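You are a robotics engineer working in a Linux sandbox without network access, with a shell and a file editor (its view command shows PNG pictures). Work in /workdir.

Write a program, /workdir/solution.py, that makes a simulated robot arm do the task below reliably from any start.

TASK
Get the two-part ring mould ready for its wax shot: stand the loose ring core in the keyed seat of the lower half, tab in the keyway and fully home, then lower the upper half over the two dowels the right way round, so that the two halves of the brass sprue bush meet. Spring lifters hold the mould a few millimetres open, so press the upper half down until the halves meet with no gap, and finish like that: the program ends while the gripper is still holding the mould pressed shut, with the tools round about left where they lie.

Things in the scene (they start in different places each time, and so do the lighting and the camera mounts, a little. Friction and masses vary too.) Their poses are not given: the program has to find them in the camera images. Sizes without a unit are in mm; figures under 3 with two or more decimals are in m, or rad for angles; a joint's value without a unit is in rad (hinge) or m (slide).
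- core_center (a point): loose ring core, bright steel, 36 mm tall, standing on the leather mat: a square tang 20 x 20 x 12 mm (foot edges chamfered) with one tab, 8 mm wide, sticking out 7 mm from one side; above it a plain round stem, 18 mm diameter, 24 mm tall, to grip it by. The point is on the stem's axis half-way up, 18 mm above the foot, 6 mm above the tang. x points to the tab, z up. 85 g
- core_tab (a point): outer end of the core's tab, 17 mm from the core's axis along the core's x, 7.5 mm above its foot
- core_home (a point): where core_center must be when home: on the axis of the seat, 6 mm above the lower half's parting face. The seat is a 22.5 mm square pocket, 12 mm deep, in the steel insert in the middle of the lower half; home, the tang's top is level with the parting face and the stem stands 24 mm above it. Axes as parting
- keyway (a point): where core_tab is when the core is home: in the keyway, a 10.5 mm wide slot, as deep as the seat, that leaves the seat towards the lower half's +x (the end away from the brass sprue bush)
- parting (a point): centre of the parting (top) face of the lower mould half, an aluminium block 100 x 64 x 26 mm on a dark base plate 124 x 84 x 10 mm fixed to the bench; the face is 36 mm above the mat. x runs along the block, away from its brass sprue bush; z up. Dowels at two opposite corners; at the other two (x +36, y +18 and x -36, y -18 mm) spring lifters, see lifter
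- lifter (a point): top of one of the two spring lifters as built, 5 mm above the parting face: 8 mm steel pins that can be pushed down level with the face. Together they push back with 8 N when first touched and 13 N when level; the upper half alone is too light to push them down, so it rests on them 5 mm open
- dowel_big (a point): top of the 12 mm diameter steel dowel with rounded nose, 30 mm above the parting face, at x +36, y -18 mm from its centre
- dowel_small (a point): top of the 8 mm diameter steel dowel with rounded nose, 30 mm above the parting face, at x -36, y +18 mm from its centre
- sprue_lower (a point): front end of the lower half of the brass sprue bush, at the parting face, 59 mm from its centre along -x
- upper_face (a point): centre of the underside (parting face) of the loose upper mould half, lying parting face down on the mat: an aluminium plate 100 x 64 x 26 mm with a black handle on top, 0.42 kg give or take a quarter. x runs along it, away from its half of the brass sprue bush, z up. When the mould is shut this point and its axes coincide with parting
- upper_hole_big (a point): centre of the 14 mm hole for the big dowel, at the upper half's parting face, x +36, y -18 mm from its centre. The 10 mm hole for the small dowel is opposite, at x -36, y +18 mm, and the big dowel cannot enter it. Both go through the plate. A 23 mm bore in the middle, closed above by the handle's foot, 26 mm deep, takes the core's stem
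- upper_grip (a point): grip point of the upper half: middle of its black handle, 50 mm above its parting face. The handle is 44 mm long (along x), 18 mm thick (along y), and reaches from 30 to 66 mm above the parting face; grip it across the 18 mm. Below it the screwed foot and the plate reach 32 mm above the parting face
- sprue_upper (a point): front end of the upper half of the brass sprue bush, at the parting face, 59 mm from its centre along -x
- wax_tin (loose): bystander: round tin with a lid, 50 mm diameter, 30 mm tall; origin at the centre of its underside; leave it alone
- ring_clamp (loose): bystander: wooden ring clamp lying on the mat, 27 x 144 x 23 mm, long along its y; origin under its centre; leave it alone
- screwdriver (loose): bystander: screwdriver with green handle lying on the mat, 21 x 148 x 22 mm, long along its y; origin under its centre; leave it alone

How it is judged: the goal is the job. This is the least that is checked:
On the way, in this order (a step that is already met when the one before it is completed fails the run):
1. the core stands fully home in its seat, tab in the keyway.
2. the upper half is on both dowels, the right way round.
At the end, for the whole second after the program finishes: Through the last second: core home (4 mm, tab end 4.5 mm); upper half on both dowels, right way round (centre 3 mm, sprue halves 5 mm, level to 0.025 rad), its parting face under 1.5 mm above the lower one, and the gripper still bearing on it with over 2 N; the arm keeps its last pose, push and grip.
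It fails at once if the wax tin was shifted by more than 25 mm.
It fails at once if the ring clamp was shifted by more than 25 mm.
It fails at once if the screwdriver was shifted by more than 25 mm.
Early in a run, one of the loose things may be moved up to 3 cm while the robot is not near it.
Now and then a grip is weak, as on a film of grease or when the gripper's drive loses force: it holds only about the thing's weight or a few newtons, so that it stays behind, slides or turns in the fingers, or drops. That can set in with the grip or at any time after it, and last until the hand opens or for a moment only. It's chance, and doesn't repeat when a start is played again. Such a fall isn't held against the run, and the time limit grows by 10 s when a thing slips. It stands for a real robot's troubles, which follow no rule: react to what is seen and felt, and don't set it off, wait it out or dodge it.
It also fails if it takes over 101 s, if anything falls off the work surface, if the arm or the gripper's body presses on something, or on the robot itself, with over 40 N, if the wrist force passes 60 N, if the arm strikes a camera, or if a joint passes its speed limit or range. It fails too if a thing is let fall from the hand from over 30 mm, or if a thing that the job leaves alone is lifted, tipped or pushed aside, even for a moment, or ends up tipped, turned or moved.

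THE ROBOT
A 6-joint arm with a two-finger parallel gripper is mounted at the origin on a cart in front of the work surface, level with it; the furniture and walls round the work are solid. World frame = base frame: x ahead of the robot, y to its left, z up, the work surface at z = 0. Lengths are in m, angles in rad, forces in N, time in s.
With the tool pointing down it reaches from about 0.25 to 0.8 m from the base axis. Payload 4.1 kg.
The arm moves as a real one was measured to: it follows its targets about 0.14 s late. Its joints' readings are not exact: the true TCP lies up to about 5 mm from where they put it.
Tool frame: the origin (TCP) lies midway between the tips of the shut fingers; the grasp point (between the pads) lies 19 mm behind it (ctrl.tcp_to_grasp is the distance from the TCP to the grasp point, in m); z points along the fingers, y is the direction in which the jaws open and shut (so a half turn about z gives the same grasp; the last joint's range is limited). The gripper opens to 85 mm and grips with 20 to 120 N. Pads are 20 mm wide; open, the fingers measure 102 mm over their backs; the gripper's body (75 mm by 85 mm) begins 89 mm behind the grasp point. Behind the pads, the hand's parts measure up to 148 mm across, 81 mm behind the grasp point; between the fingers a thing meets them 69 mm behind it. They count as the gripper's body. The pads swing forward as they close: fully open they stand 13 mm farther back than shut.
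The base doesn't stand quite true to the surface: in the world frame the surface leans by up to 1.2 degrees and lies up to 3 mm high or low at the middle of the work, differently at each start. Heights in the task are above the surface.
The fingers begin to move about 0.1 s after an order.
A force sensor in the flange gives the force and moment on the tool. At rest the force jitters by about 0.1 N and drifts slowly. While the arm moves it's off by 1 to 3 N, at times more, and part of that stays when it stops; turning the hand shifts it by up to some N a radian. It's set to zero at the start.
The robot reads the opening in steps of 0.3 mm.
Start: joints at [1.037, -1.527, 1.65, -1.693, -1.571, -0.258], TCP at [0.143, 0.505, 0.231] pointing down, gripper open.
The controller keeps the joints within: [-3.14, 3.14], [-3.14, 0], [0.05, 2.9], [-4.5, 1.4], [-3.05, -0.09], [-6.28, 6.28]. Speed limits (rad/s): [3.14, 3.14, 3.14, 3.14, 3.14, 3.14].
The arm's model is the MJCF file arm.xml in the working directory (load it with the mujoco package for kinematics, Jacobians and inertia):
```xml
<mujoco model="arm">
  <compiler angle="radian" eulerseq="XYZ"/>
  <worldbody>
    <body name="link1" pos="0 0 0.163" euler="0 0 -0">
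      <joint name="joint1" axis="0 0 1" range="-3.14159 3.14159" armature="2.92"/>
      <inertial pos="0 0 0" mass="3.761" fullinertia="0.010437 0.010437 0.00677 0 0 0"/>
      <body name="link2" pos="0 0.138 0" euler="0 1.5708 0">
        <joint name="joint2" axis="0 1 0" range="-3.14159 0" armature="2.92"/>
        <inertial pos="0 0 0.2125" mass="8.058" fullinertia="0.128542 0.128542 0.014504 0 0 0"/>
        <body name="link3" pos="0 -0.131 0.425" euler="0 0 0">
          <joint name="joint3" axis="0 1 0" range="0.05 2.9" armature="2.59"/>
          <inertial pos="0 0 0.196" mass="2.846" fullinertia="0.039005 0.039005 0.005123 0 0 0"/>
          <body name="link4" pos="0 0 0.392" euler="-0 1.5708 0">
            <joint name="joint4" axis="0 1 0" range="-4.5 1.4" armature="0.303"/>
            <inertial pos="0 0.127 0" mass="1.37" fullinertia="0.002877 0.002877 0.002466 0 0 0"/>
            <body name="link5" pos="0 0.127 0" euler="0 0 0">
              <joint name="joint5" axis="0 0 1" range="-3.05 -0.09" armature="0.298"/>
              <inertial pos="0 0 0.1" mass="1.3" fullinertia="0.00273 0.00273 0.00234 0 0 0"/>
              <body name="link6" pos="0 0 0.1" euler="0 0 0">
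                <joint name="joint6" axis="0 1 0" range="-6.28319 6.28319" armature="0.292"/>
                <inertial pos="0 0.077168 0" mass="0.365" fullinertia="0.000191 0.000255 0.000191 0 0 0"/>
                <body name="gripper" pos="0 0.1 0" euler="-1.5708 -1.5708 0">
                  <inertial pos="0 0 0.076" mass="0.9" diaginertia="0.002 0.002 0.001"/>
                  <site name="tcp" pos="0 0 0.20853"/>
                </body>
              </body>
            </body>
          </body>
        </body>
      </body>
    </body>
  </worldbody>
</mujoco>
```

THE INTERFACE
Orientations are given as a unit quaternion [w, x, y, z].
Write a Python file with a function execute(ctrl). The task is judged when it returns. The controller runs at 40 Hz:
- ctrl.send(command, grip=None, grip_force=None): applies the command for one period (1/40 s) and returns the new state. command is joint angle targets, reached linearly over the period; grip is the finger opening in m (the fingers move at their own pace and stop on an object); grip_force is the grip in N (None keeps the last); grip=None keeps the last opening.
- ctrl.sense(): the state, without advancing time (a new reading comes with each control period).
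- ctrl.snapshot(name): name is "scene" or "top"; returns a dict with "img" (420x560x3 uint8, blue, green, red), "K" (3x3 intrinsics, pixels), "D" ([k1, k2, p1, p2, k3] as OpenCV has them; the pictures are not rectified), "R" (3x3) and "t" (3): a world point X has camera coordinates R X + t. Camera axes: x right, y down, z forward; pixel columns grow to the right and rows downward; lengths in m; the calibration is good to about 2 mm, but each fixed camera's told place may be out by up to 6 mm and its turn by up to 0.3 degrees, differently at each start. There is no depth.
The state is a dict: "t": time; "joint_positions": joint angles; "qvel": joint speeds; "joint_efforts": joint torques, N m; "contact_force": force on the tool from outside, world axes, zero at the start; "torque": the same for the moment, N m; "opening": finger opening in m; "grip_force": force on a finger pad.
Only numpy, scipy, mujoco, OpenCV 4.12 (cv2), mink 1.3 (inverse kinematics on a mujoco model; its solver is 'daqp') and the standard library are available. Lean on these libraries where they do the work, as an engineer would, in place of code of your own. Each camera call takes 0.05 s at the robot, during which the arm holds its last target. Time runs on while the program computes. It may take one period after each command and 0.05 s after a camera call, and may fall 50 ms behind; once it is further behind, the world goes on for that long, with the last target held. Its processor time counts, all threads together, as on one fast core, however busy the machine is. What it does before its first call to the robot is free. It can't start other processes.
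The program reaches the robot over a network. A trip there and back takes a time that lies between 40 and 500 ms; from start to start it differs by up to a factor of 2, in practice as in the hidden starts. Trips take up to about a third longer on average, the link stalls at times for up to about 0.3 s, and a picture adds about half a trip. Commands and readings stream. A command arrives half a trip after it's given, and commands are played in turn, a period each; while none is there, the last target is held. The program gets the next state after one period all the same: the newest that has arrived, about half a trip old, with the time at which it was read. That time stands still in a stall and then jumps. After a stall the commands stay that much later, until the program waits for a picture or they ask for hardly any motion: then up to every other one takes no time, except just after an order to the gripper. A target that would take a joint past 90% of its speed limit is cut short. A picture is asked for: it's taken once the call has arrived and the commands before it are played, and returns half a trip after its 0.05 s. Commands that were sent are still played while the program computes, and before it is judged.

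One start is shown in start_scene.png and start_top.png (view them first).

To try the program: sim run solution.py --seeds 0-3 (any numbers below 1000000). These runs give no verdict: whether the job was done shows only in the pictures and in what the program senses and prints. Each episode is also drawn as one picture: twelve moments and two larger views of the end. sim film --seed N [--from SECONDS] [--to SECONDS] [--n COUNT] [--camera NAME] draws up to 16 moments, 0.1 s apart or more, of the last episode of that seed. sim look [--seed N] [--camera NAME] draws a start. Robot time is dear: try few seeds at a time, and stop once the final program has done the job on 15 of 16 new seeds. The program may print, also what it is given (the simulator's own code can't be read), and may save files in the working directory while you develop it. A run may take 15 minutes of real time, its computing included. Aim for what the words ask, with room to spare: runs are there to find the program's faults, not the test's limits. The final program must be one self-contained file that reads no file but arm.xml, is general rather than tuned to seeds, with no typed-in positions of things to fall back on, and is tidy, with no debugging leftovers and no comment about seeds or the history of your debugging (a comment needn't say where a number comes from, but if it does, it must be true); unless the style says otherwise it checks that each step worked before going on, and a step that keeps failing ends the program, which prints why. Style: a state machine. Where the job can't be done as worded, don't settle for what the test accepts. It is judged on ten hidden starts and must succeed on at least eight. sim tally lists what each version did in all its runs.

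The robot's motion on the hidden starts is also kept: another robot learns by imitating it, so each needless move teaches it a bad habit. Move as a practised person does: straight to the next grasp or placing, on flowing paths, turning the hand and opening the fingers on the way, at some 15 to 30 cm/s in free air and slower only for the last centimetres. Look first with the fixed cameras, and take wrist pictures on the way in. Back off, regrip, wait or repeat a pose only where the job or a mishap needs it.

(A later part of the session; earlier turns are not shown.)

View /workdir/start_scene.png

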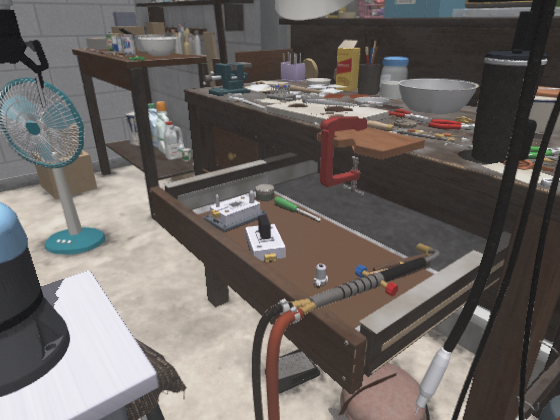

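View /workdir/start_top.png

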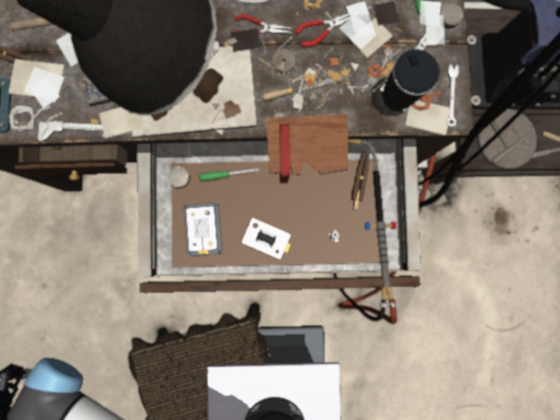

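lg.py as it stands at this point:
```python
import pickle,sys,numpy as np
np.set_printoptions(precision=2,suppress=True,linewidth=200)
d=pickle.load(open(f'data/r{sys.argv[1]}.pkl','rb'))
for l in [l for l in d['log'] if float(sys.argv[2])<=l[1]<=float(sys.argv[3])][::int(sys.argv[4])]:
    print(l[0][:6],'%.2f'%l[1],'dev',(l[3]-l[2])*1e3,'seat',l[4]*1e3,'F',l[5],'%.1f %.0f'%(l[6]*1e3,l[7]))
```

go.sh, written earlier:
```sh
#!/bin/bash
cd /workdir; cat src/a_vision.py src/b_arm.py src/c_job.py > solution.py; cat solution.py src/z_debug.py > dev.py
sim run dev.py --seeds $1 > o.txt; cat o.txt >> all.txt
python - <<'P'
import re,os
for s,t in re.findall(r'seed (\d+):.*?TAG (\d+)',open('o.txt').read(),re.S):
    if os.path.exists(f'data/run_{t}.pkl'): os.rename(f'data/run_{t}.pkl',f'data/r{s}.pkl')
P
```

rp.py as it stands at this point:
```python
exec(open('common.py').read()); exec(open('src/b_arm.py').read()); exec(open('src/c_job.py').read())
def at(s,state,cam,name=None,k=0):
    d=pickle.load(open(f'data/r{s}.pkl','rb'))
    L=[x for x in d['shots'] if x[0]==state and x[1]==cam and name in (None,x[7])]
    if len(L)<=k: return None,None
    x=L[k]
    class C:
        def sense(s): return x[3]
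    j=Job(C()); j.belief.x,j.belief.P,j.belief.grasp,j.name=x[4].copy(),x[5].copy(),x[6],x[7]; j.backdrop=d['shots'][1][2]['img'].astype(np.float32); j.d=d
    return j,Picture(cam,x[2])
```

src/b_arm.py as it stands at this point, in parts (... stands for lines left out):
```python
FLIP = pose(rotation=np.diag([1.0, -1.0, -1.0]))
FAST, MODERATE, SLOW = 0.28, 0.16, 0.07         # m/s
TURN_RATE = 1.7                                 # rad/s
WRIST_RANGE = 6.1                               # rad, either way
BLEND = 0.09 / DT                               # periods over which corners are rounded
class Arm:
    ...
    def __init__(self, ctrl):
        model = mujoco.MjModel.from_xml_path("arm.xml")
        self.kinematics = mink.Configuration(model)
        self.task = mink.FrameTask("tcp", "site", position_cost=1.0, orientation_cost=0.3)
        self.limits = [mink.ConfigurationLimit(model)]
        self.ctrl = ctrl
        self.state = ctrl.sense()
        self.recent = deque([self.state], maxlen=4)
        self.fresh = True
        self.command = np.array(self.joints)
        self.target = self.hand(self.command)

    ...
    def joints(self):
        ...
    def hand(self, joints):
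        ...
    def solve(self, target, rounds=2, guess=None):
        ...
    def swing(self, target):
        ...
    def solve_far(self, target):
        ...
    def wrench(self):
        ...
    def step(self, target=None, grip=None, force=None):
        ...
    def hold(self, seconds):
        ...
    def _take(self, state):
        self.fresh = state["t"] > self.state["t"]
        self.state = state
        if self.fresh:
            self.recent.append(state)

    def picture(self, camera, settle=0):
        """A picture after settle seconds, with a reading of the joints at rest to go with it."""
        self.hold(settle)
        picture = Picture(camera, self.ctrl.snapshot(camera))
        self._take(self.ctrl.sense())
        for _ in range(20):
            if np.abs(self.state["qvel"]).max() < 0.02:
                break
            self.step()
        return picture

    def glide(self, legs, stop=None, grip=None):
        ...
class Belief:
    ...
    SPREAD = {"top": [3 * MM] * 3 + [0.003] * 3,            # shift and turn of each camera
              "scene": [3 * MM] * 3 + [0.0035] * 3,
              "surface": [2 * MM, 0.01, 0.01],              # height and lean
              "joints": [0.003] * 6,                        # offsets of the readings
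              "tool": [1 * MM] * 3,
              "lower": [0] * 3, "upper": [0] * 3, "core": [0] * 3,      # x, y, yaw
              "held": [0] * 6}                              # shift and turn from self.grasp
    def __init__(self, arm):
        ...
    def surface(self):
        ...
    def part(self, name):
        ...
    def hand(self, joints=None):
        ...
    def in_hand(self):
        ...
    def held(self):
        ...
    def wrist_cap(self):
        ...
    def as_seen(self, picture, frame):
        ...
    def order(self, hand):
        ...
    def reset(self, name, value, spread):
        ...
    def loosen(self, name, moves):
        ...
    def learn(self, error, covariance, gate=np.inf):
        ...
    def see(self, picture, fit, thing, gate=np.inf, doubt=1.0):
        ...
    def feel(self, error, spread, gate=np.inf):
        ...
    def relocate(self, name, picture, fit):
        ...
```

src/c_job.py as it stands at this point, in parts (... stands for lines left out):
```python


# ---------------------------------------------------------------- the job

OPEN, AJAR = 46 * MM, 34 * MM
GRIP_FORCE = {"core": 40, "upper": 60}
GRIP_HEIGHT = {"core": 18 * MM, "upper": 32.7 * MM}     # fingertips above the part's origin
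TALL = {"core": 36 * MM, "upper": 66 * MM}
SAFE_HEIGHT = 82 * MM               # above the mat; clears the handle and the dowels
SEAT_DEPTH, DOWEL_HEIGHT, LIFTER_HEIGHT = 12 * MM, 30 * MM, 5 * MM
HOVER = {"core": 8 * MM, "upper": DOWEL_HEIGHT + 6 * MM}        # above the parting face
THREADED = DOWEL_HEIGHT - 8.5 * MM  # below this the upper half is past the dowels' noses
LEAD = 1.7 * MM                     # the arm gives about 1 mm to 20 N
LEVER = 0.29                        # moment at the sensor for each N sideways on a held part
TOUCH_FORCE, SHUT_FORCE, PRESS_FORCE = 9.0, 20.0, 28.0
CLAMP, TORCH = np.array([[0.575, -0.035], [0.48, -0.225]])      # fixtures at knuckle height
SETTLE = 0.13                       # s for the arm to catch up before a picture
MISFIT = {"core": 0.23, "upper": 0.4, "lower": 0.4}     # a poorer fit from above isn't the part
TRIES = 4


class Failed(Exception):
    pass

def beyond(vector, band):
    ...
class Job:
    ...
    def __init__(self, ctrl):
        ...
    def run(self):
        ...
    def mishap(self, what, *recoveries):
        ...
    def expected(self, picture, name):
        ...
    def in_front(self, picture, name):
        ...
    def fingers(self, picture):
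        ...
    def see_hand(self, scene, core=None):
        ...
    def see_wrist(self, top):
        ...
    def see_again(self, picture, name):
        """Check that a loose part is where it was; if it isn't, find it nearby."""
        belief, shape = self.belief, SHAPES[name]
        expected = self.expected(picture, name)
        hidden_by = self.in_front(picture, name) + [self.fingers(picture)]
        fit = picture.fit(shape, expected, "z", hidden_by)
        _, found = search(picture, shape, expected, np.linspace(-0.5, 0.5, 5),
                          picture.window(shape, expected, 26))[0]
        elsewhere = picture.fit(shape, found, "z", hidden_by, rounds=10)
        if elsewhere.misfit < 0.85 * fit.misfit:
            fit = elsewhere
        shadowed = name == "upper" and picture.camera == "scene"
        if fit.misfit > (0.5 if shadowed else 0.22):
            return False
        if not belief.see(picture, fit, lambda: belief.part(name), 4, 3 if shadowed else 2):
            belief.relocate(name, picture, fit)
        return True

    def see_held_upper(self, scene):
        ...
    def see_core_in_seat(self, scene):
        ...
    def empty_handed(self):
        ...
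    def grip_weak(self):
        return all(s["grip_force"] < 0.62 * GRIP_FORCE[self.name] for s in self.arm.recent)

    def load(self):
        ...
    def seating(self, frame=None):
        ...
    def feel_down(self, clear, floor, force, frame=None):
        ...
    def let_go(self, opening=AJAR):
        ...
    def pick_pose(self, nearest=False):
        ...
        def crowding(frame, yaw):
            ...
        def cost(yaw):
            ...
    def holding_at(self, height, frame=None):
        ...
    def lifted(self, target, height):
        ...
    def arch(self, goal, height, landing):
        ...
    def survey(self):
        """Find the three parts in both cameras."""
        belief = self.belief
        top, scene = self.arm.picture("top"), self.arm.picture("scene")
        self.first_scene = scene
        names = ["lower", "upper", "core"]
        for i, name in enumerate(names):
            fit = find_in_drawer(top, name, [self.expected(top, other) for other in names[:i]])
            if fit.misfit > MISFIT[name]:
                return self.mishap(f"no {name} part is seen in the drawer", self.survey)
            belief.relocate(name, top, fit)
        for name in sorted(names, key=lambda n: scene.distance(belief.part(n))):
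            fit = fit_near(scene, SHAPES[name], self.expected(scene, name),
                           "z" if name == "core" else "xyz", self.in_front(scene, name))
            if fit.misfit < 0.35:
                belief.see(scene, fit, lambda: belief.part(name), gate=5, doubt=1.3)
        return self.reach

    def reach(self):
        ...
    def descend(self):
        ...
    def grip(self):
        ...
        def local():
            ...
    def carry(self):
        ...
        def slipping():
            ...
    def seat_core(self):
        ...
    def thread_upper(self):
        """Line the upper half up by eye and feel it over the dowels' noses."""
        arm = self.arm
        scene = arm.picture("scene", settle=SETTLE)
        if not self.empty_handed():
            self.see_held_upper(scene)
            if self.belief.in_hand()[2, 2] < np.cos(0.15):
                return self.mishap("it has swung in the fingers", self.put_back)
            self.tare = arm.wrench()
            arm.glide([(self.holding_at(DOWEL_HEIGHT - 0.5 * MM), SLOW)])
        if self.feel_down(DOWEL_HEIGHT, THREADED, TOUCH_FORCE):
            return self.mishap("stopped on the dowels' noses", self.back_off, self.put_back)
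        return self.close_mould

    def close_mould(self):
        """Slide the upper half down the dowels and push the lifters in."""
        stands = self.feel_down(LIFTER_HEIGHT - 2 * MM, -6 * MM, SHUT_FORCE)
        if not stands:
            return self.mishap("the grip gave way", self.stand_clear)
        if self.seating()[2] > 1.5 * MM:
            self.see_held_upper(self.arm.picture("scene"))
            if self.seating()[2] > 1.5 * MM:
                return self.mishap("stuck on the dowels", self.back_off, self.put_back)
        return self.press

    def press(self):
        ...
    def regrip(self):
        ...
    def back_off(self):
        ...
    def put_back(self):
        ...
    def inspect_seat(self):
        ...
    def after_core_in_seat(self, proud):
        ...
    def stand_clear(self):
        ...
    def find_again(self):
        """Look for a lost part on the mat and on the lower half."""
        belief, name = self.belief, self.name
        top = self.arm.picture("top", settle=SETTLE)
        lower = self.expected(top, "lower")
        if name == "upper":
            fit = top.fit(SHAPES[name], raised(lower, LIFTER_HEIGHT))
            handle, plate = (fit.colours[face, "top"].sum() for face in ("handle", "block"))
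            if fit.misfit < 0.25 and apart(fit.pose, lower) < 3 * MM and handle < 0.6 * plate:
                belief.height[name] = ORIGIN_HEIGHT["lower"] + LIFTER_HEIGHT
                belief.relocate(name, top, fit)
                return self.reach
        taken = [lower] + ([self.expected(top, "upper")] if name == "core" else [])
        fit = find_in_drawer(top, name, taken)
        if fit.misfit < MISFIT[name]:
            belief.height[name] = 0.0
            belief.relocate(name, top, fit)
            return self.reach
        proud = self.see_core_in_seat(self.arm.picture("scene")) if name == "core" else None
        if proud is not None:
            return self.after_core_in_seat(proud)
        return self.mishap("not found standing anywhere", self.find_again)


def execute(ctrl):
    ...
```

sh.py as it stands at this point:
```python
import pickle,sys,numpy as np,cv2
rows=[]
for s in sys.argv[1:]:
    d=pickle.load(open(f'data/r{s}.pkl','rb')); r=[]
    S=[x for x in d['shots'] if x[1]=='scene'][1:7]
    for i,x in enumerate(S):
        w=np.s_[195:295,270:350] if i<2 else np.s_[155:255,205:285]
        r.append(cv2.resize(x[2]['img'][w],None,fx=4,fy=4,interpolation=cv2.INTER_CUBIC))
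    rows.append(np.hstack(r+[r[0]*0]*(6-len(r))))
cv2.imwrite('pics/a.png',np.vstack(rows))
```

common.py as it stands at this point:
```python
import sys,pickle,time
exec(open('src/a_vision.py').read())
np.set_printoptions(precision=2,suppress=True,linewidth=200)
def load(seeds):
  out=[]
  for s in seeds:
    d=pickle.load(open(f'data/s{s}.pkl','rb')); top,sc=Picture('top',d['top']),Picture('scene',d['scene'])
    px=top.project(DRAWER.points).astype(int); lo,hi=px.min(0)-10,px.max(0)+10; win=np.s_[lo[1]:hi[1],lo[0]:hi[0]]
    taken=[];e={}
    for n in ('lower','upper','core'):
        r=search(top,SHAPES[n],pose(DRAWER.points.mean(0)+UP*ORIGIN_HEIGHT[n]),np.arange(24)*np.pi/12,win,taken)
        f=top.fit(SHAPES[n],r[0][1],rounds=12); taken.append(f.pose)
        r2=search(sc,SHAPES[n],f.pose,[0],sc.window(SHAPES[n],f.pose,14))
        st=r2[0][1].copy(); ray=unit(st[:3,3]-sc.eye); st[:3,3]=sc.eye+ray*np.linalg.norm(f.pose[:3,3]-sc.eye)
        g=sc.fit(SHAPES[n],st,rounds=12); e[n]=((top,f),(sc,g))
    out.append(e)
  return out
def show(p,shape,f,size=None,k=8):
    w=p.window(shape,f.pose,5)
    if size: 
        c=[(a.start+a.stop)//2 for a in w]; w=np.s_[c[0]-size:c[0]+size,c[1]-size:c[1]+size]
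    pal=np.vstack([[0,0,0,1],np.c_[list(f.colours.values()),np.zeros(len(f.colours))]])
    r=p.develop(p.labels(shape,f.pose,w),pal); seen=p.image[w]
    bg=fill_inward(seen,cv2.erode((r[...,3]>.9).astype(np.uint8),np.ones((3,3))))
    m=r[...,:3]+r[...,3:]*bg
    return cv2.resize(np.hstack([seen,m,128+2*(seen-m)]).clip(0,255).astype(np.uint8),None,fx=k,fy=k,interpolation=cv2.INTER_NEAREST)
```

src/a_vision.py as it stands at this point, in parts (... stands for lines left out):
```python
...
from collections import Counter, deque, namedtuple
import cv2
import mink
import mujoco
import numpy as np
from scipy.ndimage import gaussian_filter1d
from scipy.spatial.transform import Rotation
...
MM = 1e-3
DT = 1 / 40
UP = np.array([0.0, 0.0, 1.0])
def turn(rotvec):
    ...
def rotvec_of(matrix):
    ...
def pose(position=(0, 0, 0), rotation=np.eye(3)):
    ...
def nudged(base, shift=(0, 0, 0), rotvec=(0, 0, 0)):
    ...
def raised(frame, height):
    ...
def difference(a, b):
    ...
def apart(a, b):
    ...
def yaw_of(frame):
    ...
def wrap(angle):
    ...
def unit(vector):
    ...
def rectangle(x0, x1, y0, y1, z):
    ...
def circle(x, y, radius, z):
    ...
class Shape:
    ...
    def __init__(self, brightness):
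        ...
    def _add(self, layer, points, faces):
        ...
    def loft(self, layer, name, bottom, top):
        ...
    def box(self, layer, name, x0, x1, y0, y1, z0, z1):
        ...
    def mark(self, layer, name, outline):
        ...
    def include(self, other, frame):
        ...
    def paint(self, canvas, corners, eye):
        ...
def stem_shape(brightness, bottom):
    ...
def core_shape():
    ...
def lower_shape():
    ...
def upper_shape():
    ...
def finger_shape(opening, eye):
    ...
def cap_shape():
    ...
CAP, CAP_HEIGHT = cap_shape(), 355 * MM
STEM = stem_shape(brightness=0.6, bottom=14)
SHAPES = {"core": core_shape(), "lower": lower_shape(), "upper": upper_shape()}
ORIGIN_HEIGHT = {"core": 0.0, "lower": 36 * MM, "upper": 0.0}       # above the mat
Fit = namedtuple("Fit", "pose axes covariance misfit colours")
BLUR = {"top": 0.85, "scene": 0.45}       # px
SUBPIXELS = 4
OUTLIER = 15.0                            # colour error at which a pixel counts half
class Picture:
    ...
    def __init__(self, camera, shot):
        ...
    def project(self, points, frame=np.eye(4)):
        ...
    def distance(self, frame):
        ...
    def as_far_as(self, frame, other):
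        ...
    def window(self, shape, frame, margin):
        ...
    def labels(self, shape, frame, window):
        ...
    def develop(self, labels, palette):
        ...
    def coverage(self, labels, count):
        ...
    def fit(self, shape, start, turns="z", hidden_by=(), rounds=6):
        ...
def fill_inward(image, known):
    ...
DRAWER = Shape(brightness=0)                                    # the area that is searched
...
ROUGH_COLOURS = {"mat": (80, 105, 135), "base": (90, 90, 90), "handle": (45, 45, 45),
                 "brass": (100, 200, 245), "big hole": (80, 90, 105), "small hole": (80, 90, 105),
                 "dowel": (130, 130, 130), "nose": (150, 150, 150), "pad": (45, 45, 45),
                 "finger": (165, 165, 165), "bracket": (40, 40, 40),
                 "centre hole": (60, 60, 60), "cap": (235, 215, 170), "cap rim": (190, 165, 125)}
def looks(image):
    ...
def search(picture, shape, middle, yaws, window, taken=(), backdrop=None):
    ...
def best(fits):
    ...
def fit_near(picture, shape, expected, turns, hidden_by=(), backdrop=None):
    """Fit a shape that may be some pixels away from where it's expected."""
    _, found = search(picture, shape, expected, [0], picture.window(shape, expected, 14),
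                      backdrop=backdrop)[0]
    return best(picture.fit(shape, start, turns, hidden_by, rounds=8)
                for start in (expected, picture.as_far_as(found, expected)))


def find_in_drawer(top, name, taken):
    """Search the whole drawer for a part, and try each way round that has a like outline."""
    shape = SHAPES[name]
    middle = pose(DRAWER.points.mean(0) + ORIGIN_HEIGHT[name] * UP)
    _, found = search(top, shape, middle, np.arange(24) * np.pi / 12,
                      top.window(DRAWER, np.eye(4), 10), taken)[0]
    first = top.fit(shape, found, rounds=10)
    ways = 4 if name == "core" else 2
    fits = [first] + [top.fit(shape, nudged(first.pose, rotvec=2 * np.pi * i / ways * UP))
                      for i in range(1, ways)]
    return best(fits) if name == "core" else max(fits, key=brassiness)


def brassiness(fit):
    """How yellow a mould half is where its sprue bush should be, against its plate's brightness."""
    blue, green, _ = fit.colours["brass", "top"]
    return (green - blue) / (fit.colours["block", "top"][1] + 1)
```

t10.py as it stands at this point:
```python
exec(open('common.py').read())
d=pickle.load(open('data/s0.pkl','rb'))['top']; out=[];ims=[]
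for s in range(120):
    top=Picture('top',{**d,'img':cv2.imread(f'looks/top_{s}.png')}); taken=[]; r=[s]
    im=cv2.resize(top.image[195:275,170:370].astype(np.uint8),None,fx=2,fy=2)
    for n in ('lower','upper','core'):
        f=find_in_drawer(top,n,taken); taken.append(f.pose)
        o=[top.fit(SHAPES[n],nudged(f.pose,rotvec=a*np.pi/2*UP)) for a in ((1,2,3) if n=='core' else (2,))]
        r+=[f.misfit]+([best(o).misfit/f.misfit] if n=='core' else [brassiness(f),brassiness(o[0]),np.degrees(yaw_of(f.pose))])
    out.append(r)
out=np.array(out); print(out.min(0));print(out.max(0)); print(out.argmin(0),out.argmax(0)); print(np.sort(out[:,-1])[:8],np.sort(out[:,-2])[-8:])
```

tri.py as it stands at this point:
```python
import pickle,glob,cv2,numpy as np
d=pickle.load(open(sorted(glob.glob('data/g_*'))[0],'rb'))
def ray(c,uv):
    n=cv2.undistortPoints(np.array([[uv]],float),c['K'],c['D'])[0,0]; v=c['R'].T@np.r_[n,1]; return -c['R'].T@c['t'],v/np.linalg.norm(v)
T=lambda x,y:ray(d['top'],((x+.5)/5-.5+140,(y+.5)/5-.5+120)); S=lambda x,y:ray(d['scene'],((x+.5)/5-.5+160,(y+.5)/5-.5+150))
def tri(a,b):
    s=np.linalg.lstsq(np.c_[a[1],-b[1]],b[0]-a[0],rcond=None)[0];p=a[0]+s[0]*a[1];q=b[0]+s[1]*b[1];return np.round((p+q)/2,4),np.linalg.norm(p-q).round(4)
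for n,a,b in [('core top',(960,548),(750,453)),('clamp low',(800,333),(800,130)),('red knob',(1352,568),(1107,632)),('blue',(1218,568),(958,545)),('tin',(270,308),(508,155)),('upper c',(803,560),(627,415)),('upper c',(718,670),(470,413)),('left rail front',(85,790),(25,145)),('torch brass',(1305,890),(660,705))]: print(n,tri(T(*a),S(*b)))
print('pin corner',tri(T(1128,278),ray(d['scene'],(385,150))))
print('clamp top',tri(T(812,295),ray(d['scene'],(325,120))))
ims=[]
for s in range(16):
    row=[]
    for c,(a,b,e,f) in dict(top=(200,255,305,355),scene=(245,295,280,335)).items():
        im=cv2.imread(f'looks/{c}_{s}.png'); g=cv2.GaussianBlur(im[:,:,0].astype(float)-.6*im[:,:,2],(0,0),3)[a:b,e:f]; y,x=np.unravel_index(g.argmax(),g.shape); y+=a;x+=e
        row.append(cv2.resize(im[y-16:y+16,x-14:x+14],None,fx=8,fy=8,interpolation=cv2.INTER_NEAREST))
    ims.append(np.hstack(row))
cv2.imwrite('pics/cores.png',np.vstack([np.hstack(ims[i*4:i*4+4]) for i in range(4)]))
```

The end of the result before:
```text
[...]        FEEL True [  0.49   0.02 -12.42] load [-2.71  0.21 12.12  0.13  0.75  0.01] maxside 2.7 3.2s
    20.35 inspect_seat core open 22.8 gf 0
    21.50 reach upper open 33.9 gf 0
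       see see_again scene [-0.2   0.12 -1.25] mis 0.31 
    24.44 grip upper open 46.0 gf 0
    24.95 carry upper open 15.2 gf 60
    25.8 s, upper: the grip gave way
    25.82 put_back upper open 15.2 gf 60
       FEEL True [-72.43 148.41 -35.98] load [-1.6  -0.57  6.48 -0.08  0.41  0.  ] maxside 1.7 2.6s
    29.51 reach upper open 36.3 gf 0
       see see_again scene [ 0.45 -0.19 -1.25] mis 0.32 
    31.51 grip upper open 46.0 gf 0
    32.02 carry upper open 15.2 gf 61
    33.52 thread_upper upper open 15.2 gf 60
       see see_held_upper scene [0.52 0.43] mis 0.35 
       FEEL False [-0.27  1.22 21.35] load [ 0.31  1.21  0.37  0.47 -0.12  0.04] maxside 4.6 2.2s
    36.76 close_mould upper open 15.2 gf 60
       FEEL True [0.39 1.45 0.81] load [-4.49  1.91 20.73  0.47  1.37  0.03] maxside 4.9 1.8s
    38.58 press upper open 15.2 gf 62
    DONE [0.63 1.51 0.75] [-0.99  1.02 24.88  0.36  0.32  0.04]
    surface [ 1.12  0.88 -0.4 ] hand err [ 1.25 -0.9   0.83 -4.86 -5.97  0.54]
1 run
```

```bash
cd /workdir; cat > ed.py <<'E'
def ed(f,*prs):
    s=open(f).read()
    for a,b in prs:
        assert a in s,a
        s=s.replace(a,b)
    open(f,'w').write(s)
E
python - <<'E'
from ed import ed
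ed('src/b_arm.py',('''        self._take(self.ctrl.sense())
''','''        self._take(self.ctrl.sense())
        self.recent.extend([self.state] * self.recent.maxlen)
'''),('''        self.fresh = True
''','''        self.fresh = True           # False while the link stalls
        self.least_grip = 0.0       # the lowest pad force since this was last set
'''),('''        self.state = state
''','''        self.state = state
        self.least_grip = min(self.least_grip, state["grip_force"])
'''))
ed('src/c_job.py',('''expected, "z", hidden_by)''','''expected, "z", hidden_by, rounds=14 if name == "core" else 6)'''),
('''            self.see_held_upper(scene)
            if''','''            self.see_held_upper(scene)
            arm.least_grip = arm.state["grip_force"]
            if'''),
('''        stands = self.feel_down(LIFTER_HEIGHT - 2 * MM, -6 * MM, SHUT_FORCE)
        if not stands:
''','''        faltered = self.arm.least_grip < WEAK * GRIP_FORCE["upper"]     # then it may hang lower
        clear = DOWEL_HEIGHT if faltered else LIFTER_HEIGHT - 2 * MM
        if not self.feel_down(clear, -6 * MM, SHUT_FORCE):
'''),('0.62 * GRIP','WEAK * GRIP'),('GRIP_HEIGHT = {','WEAK = 0.62                         # a grip below this share of its force is weak\nGRIP_HEIGHT = {'))
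E
cat > sm.sh <<'E'
grep -E '^seed.*s\b.*\)|peaks|FEEL|DONE|FAILED| s, |HIGH|Error|Trace|line ' o.txt | sed 's/peaks.*limit)://' | cut -c1-150
E
./go.sh 200-207; bash sm.sh
```

```text
seed 200: ran (27.12 s, 1.0 s of it while the program computed)
   {'wrist_N': 30.58, 'joint_speed': 0.41}
       FEEL True [  0.48   0.15 -11.01] load [-2.13 -0.96 10.33 -0.08  0.6  -0.  ] maxside 2.3 3.1s
       FEEL False [-0.35 -0.1  21.47] load [ 0.12  1.   -0.07 -0.01  0.01  0.01] maxside 1.1 1.8s
       FEEL True [0.45 0.13 0.15] load [-4.49 -0.29 21.35 -0.16  1.33 -0.01] maxside 4.5 2.1s
    DONE [0.46 0.13 0.08] [-2.34 -0.07 25.35 -0.08  0.8  -0.01]
seed 201: ran (27.21 s, 0.94 s of it while the program computed)
   {'wrist_N': 29.0, 'joint_speed': 0.38}
       FEEL True [  0.38   0.05 -11.31] load [-3.68 -1.17 12.79 -0.07  1.26  0.  ] maxside 3.9 3.3s
       FEEL False [-0.26  0.01 21.38] load [-0.88 -0.34  0.78 -0.01 -0.01  0.  ] maxside 1.2 2.0s
       FEEL True [ 0.47 -0.06  0.08] load [-5.72 -1.89 21.43 -0.31  1.61  0.04] maxside 6.0 2.3s
    DONE [ 0.54 -0.09 -0.03] [-7.41 -2.35 29.05 -0.39  2.07  0.06]
seed 202: ran (26.73 s, 0.89 s of it while the program computed)
   {'wrist_N': 35.04, 'joint_speed': 0.68}
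       FEEL True [ -0.72  -0.32 -11.06] load [-2.49 -0.27 14.95 -0.13  0.73  0.01] maxside 14.3 4.0s
       FEEL False [-0.26  0.   21.48] load [-0.15  0.56 -0.91  0.01  0.01  0.01] maxside 0.8 1.8s
       FEEL True [ 0.68 -0.12  0.01] load [-2.98 -1.02 20.81 -0.28  1.29  0.05] maxside 3.1 2.3s
    DONE [ 0.86 -0.19 -0.08] [-5.46 -1.55 30.02 -0.48  2.09  0.13]
seed 203: ran (25.9 s, 0.94 s of it while the program computed)
   {'wrist_N': 31.9, 'joint_speed': 0.64}
       FEEL True [  0.35  -0.35 -11.77] load [-2.62 -0.52 11.57 -0.41  1.07 -0.07] maxside 2.7 3.2s
       FEEL False [-0.36 -0.16 21.44] load [ 0.06  0.22  0.24 -0.2   0.15 -0.04] maxside 1.1 1.6s
       FEEL True [ 0.03 -0.31 -0.06] load [-7.13 -0.91 22.99 -0.54  2.26 -0.02] maxside 7.2 2.0s
    DONE [-0.02 -0.38 -0.11] [-3.77 -0.53 25.75 -0.38  1.38  0.  ]
seed 204: ran (24.81 s, 0.91 s of it while the program computed)
   {'wrist_N': 28.3, 'joint_speed': 0.4}
       FEEL True [  0.38   0.14 -11.55] load [-2.92 -0.44  9.88 -0.05  0.56  0.02] maxside 3.0 2.8s
       FEEL False [-0.29 -0.09 21.42] load [ 0.07  1.5   1.5   0.08 -0.01  0.01] maxside 1.7 1.6s
       FEEL True [0.48 0.2  0.15] load [-3.98 -0.32 20.47 -0.11  1.04  0.03] maxside 4.0 1.9s
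    DONE [0.6  0.25 0.05] [-6.66 -0.37 30.28 -0.24  1.86  0.01]
seed 205: ran (27.14 s, 0.9 s of it while the program computed)
   {'wrist_N': 28.99, 'joint_speed': 0.43}
       FEEL True [  0.1   -0.5  -10.89] load [-4.55 -1.74 11.32 -0.36  1.38  0.05] maxside 4.9 3.1s
       FEEL False [-0.2  -0.09 21.48] load [-0.17 -0.25  0.51 -0.09  0.02  0.  ] maxside 0.9 2.1s
       FEEL True [ 0.19 -0.02  0.06] load [-7.91  0.64 24.13 -0.21  2.2  -0.13] maxside 7.9 2.5s
    DONE [ 0.1  -0.02 -0.11] [-6.94  0.58 26.46 -0.17  1.91 -0.1 ]
seed 206: ran (30.17 s, 0.82 s of it while the program computed)
   {'wrist_N': 30.04, 'joint_speed': 0.67}
    7.1 s, core: the grip is weak
       FEEL True [  0.65   0.12 -12.5 ] load [-2.72 -0.22 12.03 -0.07  0.79  0.  ] maxside 2.7 3.7s
       FEEL False [-0.24 -0.04 21.43] load [-0.36  1.37 -0.09  0.03  0.01  0.06] maxside 1.6 2.1s
       FEEL True [ 0.19 -0.09 -0.07] load [-5.74 -0.8  20.14 -0.38  1.65 -0.01] maxside 5.8 2.4s
    DONE [ 0.3  -0.19 -0.24] [-8.24 -2.23 29.71 -0.6   2.43 -0.06]
seed 207: ran (47.11 s, 1.08 s of it while the program computed)
   {'wrist_N': 24.27, 'joint_speed': 0.7}
       FEEL True [ 0.63 -0.5  -2.98] load [-4.52 -3.95 16.32 -1.4   1.31  0.03] maxside 6.0 1.4s
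    12.3 s, core: stopped at the seat's mouth
       FEEL True [   9.12 -296.4   -35.98] load [-0.69  0.05  6.01  0.13  0.31 -0.  ] maxside 1.3 3.2s
       FEEL True [ 0.77 -0.52 -2.95] load [-5.66 -4.05 20.94 -1.42  1.61 -0.  ] maxside 7.0 1.5s
    27.1 s, core: stopped at the seat's mouth
       FEEL True [ 0.42 -0.31 -3.11] load [-7.34 -2.02 21.49 -1.01  2.2   0.03] maxside 8.7 1.7s
    30.7 s, core: stopped at the seat's mouth
       FEEL True [  10.49 -296.92  -36.07] load [-1.22  1.02  5.43  0.13  0.3  -0.01] maxside 1.6 3.5s
       FEEL True [ 0.64 -0.49 -2.86] load [-5.66 -3.86 18.73 -1.35  1.63  0.04] maxside 6.9 1.5s
    45.6 s, core: stopped at the seat's mouth
    FAILED core: stopped at the seat's mouth (4 times)
```

```bash
cd /workdir; sed -n '/^seed 207/,$p' o.txt | head -48; cat > t11.py <<'E'
exec(open('rp.py').read())
rows=[]
for a in (('survey','top'),('survey','scene'),('reach','scene'),('grip','scene'),('reach','scene',None,1)):
    j,p=at(207,*a)
    if a[0]=='survey': j=at(207,'reach','top')[0]
    e=j.expected(p,'core'); h=[j.fingers(p)] if a[0]!='survey' else []
    F=[p.fit(SHAPES['core'],nudged(e,rotvec=k*np.pi/4*UP),'z',h,14) for k in range(8)]
    print(a,'exp %.0f'%np.degrees(yaw_of(e)),[(round(np.degrees(yaw_of(f.pose))),round(float(f.misfit),3)) for f in F]); rows.append(np.hstack([show(p,SHAPES['core'],f,16,7) for f in (F[0],best(F))]))
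cv2.imwrite('pics/a.png',np.vstack(rows))
E
python t11.py; python lg.py 207 11.2 12.5 3
```

View /workdir/pics/a.png

```text
seed 207: ran (47.11 s, 1.08 s of it while the program computed)
  peaks (forces smoothed over 0.04 s; joint_speed as a share of its limit): {'wrist_N': 24.27, 'joint_speed': 0.7}
  printed:
    TAG 32032091192
    0.00 survey core open 85.5 gf 0
       see relocate top [-0.06 -0.02  0.  ] mis 0.10 
       see relocate top [-0. -0.  0.] mis 0.16 
       see relocate top [ 0. -0.  0.] mis 0.22 
       see survey scene [ 4.55 -8.86 -1.49] mis 0.17 
       see survey scene [1.97 0.65 0.61 1.04 0.1 ] mis 0.14 
       see survey scene [ 0.46 -1.07 -0.02 -0.22 -0.98] mis 0.16 
    0.57 reach core open 85.5 gf 0
       see see_wrist top [-0.42  0.41] mis 0.06 
       see see_hand scene [4.88 2.18] mis 0.24 
       see see_again scene [-0.39 -0.34  0.27] mis 0.18 
    5.34 descend core open 46.0 gf 0
    6.20 grip core open 46.0 gf 0
       see grip scene [-0.29  0.2  -1.39] mis 0.24 
       see see_hand scene [0.47 0.28] mis 0.31 
    7.10 carry core open 14.5 gf 42
    9.53 seat_core core open 14.5 gf 41
       see see_wrist top [0.46 0.52] mis 0.05 
       see see_hand scene [-1.11 -0.64] mis 0.43 
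       FEEL True [ 0.63 -0.5  -2.98] load [-4.52 -3.95 16.32 -1.4   1.31  0.03] maxside 6.0 1.4s
    12.3 s, core: stopped at the seat's mouth
    12.34 put_back core open 14.5 gf 43
       FEEL True [   9.12 -296.4   -35.98] load [-0.69  0.05  6.01  0.13  0.31 -0.  ] maxside 1.3 3.2s
    18.52 reach core open 34.3 gf 0
       see see_wrist top [-1.48  0.73] mis 0.06 
       see see_hand scene [0.37 0.31] mis 0.20 
       see see_again scene [ 1.12 -0.34 -1.11] mis 0.18 
    20.02 descend core open 46.0 gf 0
    20.88 grip core open 46.0 gf 0
       see grip scene [ 0.4   0.1  -0.24] mis 0.22 
       see see_hand scene [ 0.23 -0.21] mis 0.30 
    21.76 carry core open 14.5 gf 42
    24.23 seat_core core open 14.5 gf 41
       see see_wrist top [ 0.37 -0.1 ] mis 0.05 
       see see_hand scene [-0.82 -0.32] mis 0.42 
       FEEL True [ 0.77 -0.52 -2.95] load [-5.66 -4.05 20.94 -1.42  1.61 -0.  ] maxside 7.0 1.5s
    27.1 s, core: stopped at the seat's mouth
    27.12 back_off core open 14.5 gf 43
    27.68 seat_core core open 14.5 gf 41
       see see_wrist top [ 0.31 -0.23] mis 0.05 
       see see_hand scene [-0.4   0.45] mis 0.43 
       FEEL True [ 0.42 -0.31 -3.11] load [-7.34 -2.02 21.49 -1.01  2.2   0.03] maxside 8.7 1.7s
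    30.7 s, core: stopped at the seat's mouth
    30.67 put_back core open 14.5 gf 43
('survey', 'top') exp 124 [(137, 0.21), (-179, 0.221), (-118, 0.239), (-110, 0.233), (-67, 0.252), (28, 0.188), (28, 0.225), (80, 0.235)]
('survey', 'scene') exp 123 [(123, 0.167), (172, 0.19), (-146, 0.117), (-103, 0.21), (-57, 0.19), (33, 0.096), (34, 0.094), (39, 0.104)]
('reach', 'scene') exp 123 [(122, 0.185), (176, 0.203), (-146, 0.135), (-101, 0.231), (-57, 0.205), (32, 0.102), (34, 0.098), (79, 0.249)]
('grip', 'scene') exp 123 [(122, 0.24), (-174, 0.317), (-146, 0.246), (-113, 0.23), (-30, 0.331), (6, 0.324), (34, 0.158), (84, 0.362)]
('reach', 'scene', None, 1) exp 123 [(123, 0.181), (169, 0.197), (-146, 0.127), (-115, 0.188), (-62, 0.202), (32, 0.107), (33, 0.104), (42, 0.117)]
seat_c 11.21 dev [-0.09 -0.01  1.37] seat [-0.1  -0.    1.04] F [-0.49 -0.36  0.15  0.    0.02  0.01] 14.5 41
seat_c 11.28 dev [-0.08  0.02  1.29] seat [-0.09  0.02  0.47] F [-0.4  -0.41  0.28  0.01  0.02  0.01] 14.5 41
seat_c 11.34 dev [-0.06  0.02  1.49] seat [-0.07  0.02  0.23] F [-0.51 -0.11  0.22  0.01  0.02  0.01] 14.5 41
seat_c 11.43 dev [-0.05 -0.01  1.56] seat [-0.06 -0.01 -0.01] F [-0.74  0.12  0.47  0.02  0.02  0.01] 14.5 41
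seat_c 11.51 dev [-0.02  0.02  1.54] seat [-0.03  0.02 -0.25] F [-1.05  0.33  0.73  0.03  0.02  0.01] 14.5 41
seat_c 11.58 dev [-0.04  0.01  1.44] seat [-0.05  0.01 -0.65] F [-0.71  0.24  0.57  0.02  0.02  0.01] 14.5 41
seat_c 11.66 dev [-0.04 -0.    1.42] seat [-0.05 -0.   -1.09] F [-0.84 -0.09  0.61  0.02  0.02  0.01] 14.5 41
seat_c 11.72 dev [-0.01 -0.02  1.51] seat [-0.02 -0.02 -1.37] F [-1.07 -0.4   0.36 -0.03  0.03  0.02] 14.5 41
seat_c 11.79 dev [ 0.03 -0.06  1.58] seat [ 0.02 -0.06 -1.58] F [-1.02 -0.76  0.8  -0.18  0.03  0.03] 14.5 41
seat_c 11.88 dev [ 0.07 -0.15  1.49] seat [ 0.06 -0.16 -1.9 ] F [-0.99 -1.41  1.18 -0.38  0.03  0.03] 14.5 41
seat_c 11.96 dev [ 0.13 -0.22  1.5 ] seat [ 0.12 -0.26 -2.21] F [-0.9  -2.03  2.09 -0.66  0.03  0.03] 14.5 41
seat_c 12.02 dev [ 0.17 -0.26  1.54] seat [ 0.16 -0.34 -2.43] F [-0.88 -2.88  3.01 -0.91  0.03  0.03] 14.5 41
seat_c 12.11 dev [ 0.33 -0.25  1.58] seat [ 0.32 -0.4  -2.63] F [-1.11 -3.27  5.81 -1.09  0.23  0.03] 14.5 42
seat_c 12.18 dev [ 0.44 -0.21  1.62] seat [ 0.42 -0.42 -2.73] F [-2.07 -3.44  9.03 -1.19  0.52  0.03] 14.5 42
seat_c 12.25 dev [ 0.56 -0.19  1.54] seat [ 0.51 -0.46 -2.86] F [-3.03 -3.9  12.55 -1.28  0.85  0.03] 14.5 42
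seat_c 12.32 dev [ 0.68 -0.13  1.4 ] seat [ 0.6  -0.46 -2.95] F [-4.11 -4.02 15.4  -1.37  1.2   0.03] 14.5 43
put_ba 12.41 dev [ 0.78 -0.19  1.  ] seat [ 0.69 -0.54 -3.05] F [-5.52 -4.13 18.79 -1.44  1.58  0.03] 14.5 43
put_ba 12.45 dev [ 0.7  -0.19 -1.32] seat [ 0.63 -0.53 -3.18] F [-6.36 -3.72 19.82 -1.41  1.81  0.04] 14.5 43
```

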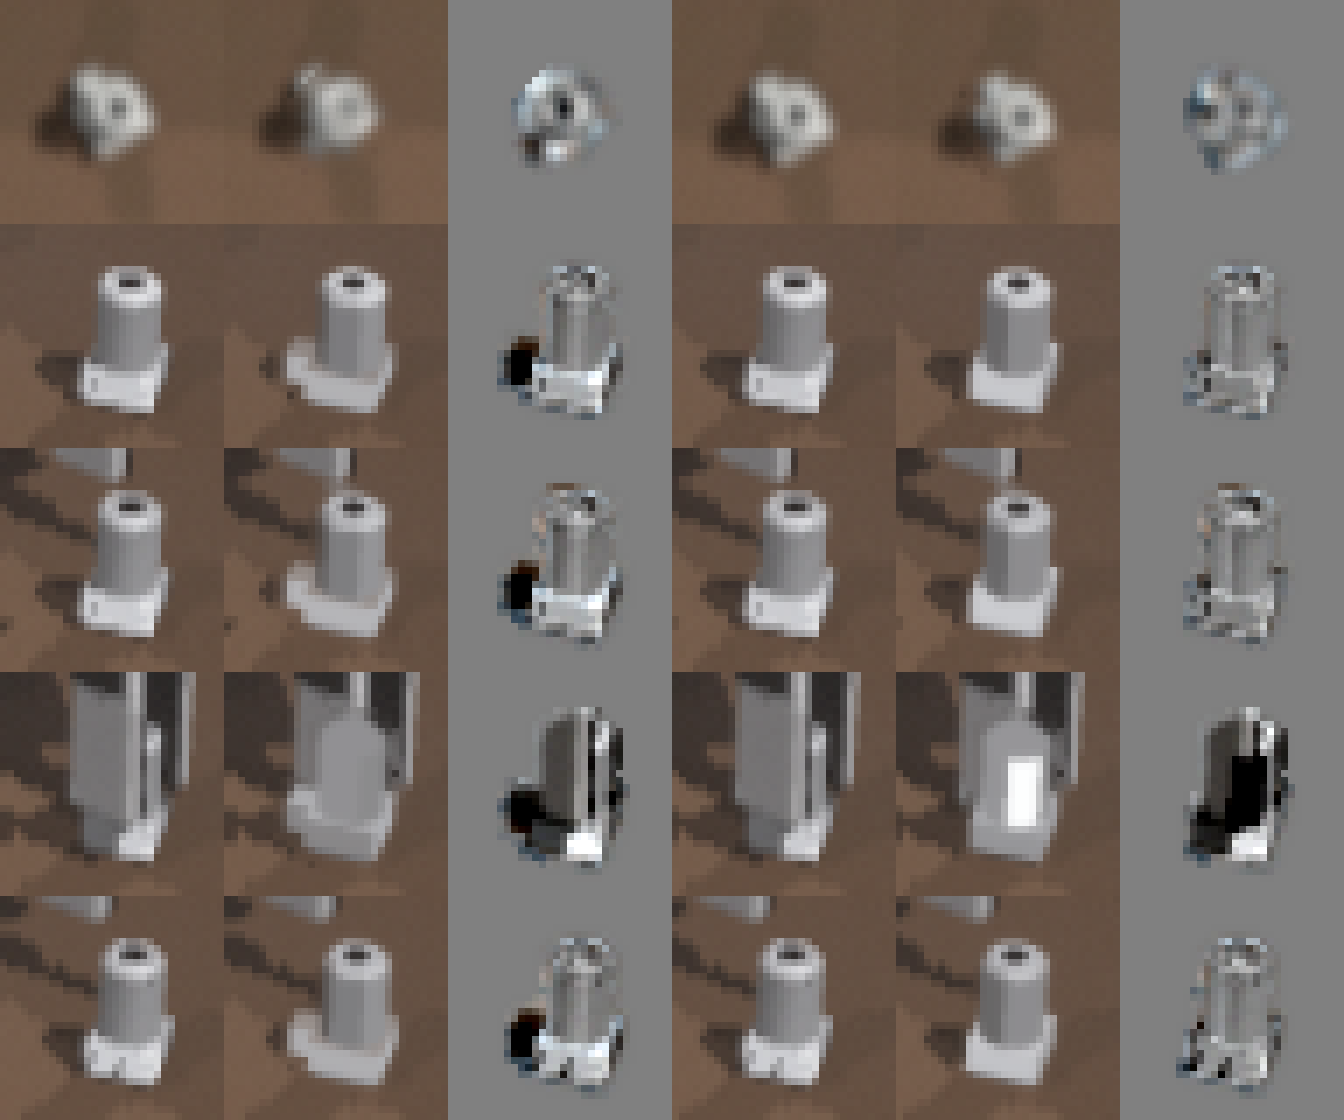

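```bash
cd /workdir; python - <<'E'
from ed import ed
s=open('src/a_vision.py').read()
a=s.index('def find_in_drawer'); b=s.index('def brassiness')
s=s[:a]+'''def find_in_drawer(top, scene, name, taken):
    """Search the whole drawer from above for a part, and settle which way round it lies."""
    shape = SHAPES[name]
    middle = pose(DRAWER.points.mean(0) + ORIGIN_HEIGHT[name] * UP)
    _, found = search(top, shape, middle, np.arange(24) * np.pi / 12,
                      top.window(DRAWER, np.eye(4), 10), taken)[0]
    above = top.fit(shape, found, rounds=10)
    if name != "core":
        return max(above, top.fit(shape, nudged(above.pose, rotvec=np.pi * UP)), key=brassiness)

    # From above a shadow can pass for the tab, and from the side the stem can hide it.
    side = fit_near(scene, shape, above.pose, "z")
    pairs = []
    for yaw in np.arange(8) * np.pi / 4:
        fit = scene.fit(shape, nudged(side.pose, rotvec=yaw * UP), rounds=8)
        pairs.append((top.fit(shape, pose(above.pose[:3, 3], fit.pose[:3, :3])), fit))
    return min(pairs, key=lambda pair: pair[0].misfit + pair[1].misfit)[0]


'''+s[b:]
open('src/a_vision.py','w').write(s)
ed('src/c_job.py',('''            fit = find_in_drawer(top, name, [self.expected(top, other) for other in names[:i]])''','''            fit = find_in_drawer(top, scene, name, [self.expected(top, n) for n in names[:i]])'''),
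('find_in_drawer(top, name, taken)','find_in_drawer(top, scene, name, taken)'),
('''        top = self.arm.picture("top", settle=SETTLE)
        lower''','''        top, scene = self.arm.picture("top", settle=SETTLE), self.arm.picture("scene")
        lower'''),('self.see_core_in_seat(self.arm.picture("scene")) if','self.see_core_in_seat(scene) if'),
('''MISFIT = {"core": 0.23, "upper": 0.4, "lower": 0.4}     # a poorer''','MISFIT = 0.4                        # a poorer'),('MISFIT[name]','MISFIT'),
('''            fit = elsewhere
''','''            fit = elsewhere
        if name == "core":
            turned = best(picture.fit(shape, nudged(fit.pose, rotvec=i * np.pi / 2 * UP), "z",
                                      hidden_by) for i in (1, 2, 3))
            if turned.misfit < 0.75 * fit.misfit:
                fit = turned
'''),('else 0.22)','else 0.25)'))
E
for s in $(seq 40 119); do p=$(sim look --seed $s --camera scene | awk '{print $2}'); mv $p looks/scene_$s.png; done
cat > t10.py <<'E'
exec(open('common.py').read())
import glob
from multiprocessing import Pool
d=pickle.load(open('data/s0.pkl','rb'))
def one(s):
    if isinstance(s,str): sh=pickle.load(open(s,'rb'))['shots']; top,sc=Picture('top',sh[0][2]),Picture('scene',sh[1][2])
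    else: top,sc=(Picture(c,{**d[c],'img':cv2.imread(f'looks/{c}_{s}.png')}) for c in('top','scene'))
    taken=[]
    for n in ('lower','upper'): taken.append(find_in_drawer(top,sc,n,taken).pose)
    C=SHAPES['core']
    if not isinstance(s,str):
        p=search(top,C,pose(DRAWER.points.mean(0)),np.arange(24)*np.pi/12,top.window(DRAWER,np.eye(4),10),taken)[0][1]
        q=search(sc,C,p,[0],sc.window(C,p,32))[0][1]; o=np.zeros((1,3)); sc.K[:2,2]+=(sc.project(o,q)-sc.project(o,p))[0]
    t=time.process_time(); f=find_in_drawer(top,sc,'core',taken); t=time.process_time()-t; g=fit_near(sc,C,f.pose,'z')
    alt=[(top.fit(C,nudged(f.pose,rotvec=i*np.pi/2*UP)).misfit,sc.fit(C,nudged(g.pose,rotvec=i*np.pi/2*UP)).misfit) for i in (1,2,3)]
    return f.misfit,g.misfit,np.degrees(wrap(yaw_of(g.pose)-yaw_of(f.pose))),min(map(sum,alt))/(f.misfit+g.misfit),min(a[1] for a in alt)/g.misfit,t
for S in (sorted(glob.glob('data/r[0-9]*.pkl')),list(range(120))):
    with Pool(4) as p: o=np.array(p.map(one,S))
    print(len(S),o.min(0),o.max(0),o.std(0),[S[i] for i in o.argmin(0)],[S[i] for i in o.argmax(0)],np.sort(o[:,3])[:5])
E
export OMP_NUM_THREADS=1 OPENBLAS_NUM_THREADS=1; python t10.py; python lg.py 202 10 13 5
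```

```text
28 [ 0.07  0.07 -5.42  1.24  1.    0.22] [0.22 0.11 5.09 2.13 1.47 0.32] [0.03 0.01 1.98 0.23 0.14 0.02] ['data/r12.pkl', 'data/r14.pkl', 'data/r16.pkl', 'data/r207.pkl', 'data/r16.pkl', 'data/r10.pkl'] ['data/r207.pkl', 'data/r206.pkl', 'data/r202.pkl', 'data/r18.pkl', 'data/r202.pkl', 'data/r4.pkl'] [1.24 1.27 1.44 1.55 1.57]
120 [ 0.06  0.08 -8.04  1.13  0.84  0.21] [0.18 0.17 6.22 2.3  1.63 0.29] [0.02 0.02 2.8  0.23 0.14 0.01] [64, 36, 1, 65, 65, 14] [28, 70, 22, 98, 98, 8] [1.13 1.21 1.29 1.3  1.31]
seat_c 10.02 dev [-0.06 -0.    0.03] seat [ 0.23 -0.4   7.55] F [ 0.06  0.01 -0.06  0.01  0.   -0.  ] 14.5 41
seat_c 10.14 dev [ 0.02 -0.1   1.79] seat [ 0.22 -0.4   7.54] F [-0.01  0.06 -0.14  0.01  0.   -0.01] 14.5 41
seat_c 10.28 dev [ 0.24 -0.29  5.13] seat [ 0.25 -0.4   7.5 ] F [-0.02  0.05 -0.09  0.02  0.    0.  ] 14.5 41
seat_c 10.39 dev [ 0.31 -0.3   5.62] seat [ 0.25 -0.33  6.64] F [-0.29  0.13 -0.16  0.01 -0.    0.01] 14.5 41
seat_c 10.53 dev [ 0.12 -0.15  3.7 ] seat [ 0.09 -0.16  4.04] F [-0.38 -0.12  0.81  0.02 -0.01  0.  ] 14.5 41
seat_c 10.65 dev [-0.03 -0.04  1.81] seat [-0.04 -0.03  1.82] F [ 0.08 -0.06  0.48  0.02 -0.01 -0.01] 14.5 41
seat_c 10.78 dev [-0.05 -0.01  1.32] seat [-0.05 -0.    0.83] F [ 0.05  0.17  0.22  0.02 -0.   -0.  ] 14.5 41
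seat_c 10.89 dev [-0.07 -0.    1.5 ] seat [-0.07  0.01  0.19] F [-0.59  0.31 -0.04  0.01 -0.    0.01] 14.5 41
seat_c 11.03 dev [-0.05 -0.    1.5 ] seat [-0.04  0.01 -0.26] F [-0.59  0.33 -0.13  0.01 -0.    0.01] 14.5 41
seat_c 11.15 dev [-0.07  0.01  1.41] seat [-0.06  0.02 -0.95] F [-0.49  0.38  0.28  0.01 -0.    0.01] 14.5 41
seat_c 11.28 dev [-0.04 -0.01  1.51] seat [-0.04 -0.   -1.5 ] F [-0.55 -0.    0.44  0.01 -0.01  0.01] 14.5 41
seat_c 11.40 dev [-0.08 -0.01  1.44] seat [-0.07  0.   -2.06] F [-1.07 -0.13  0.69 -0.01  0.14  0.01] 14.5 41
seat_c 11.53 dev [-0.2  -0.05  1.35] seat [-0.21 -0.03 -2.74] F [-2.48 -0.55  1.66 -0.18  0.59  0.02] 14.5 41
seat_c 11.65 dev [-0.26 -0.09  1.44] seat [-0.36 -0.07 -3.41] F [-2.78 -1.23  1.15 -0.3   0.76  0.03] 14.5 41
seat_c 11.77 dev [-0.26 -0.05  1.44] seat [-0.41 -0.05 -3.94] F [-2.87 -1.21  1.56 -0.32  0.82  0.03] 14.5 41
seat_c 11.90 dev [-0.2  -0.04  1.37] seat [-0.44 -0.07 -4.69] F [-3.57 -1.06  1.   -0.35  0.82  0.04] 14.5 41
seat_c 12.02 dev [-0.12 -0.06  1.43] seat [-0.45 -0.13 -5.24] F [-2.85 -1.21  0.93 -0.35  0.76  0.03] 14.5 41
seat_c 12.15 dev [-0.12 -0.05  1.42] seat [-0.52 -0.14 -5.88] F [-2.23 -1.12  0.79 -0.35  0.67  0.02] 14.5 41
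seat_c 12.28 dev [-0.07 -0.05  1.42] seat [-0.53 -0.17 -6.48] F [-1.8  -0.57  1.01 -0.33  0.55  0.03] 14.5 41
seat_c 12.39 dev [-0.08 -0.    1.46] seat [-0.58 -0.14 -7.06] F [-1.67 -0.78  1.   -0.3   0.44  0.02] 14.5 41
seat_c 12.53 dev [-0.05 -0.03  1.45] seat [-0.58 -0.19 -7.65] F [-1.04 -0.63  0.52 -0.26  0.35  0.01] 14.5 41
seat_c 12.65 dev [-0.08 -0.06  1.42] seat [-0.64 -0.23 -8.31] F [-0.5  -0.65  0.65 -0.22  0.27  0.01] 14.5 41
seat_c 12.78 dev [-0.08 -0.03  1.44] seat [-0.64 -0.21 -8.83] F [-0.03 -0.4   0.68 -0.19  0.22 -0.  ] 14.5 41
seat_c 12.90 dev [-0.09 -0.05  1.47] seat [-0.65 -0.23 -9.44] F [-0.11 -0.21  0.33 -0.17  0.18  0.01] 14.5 41
```

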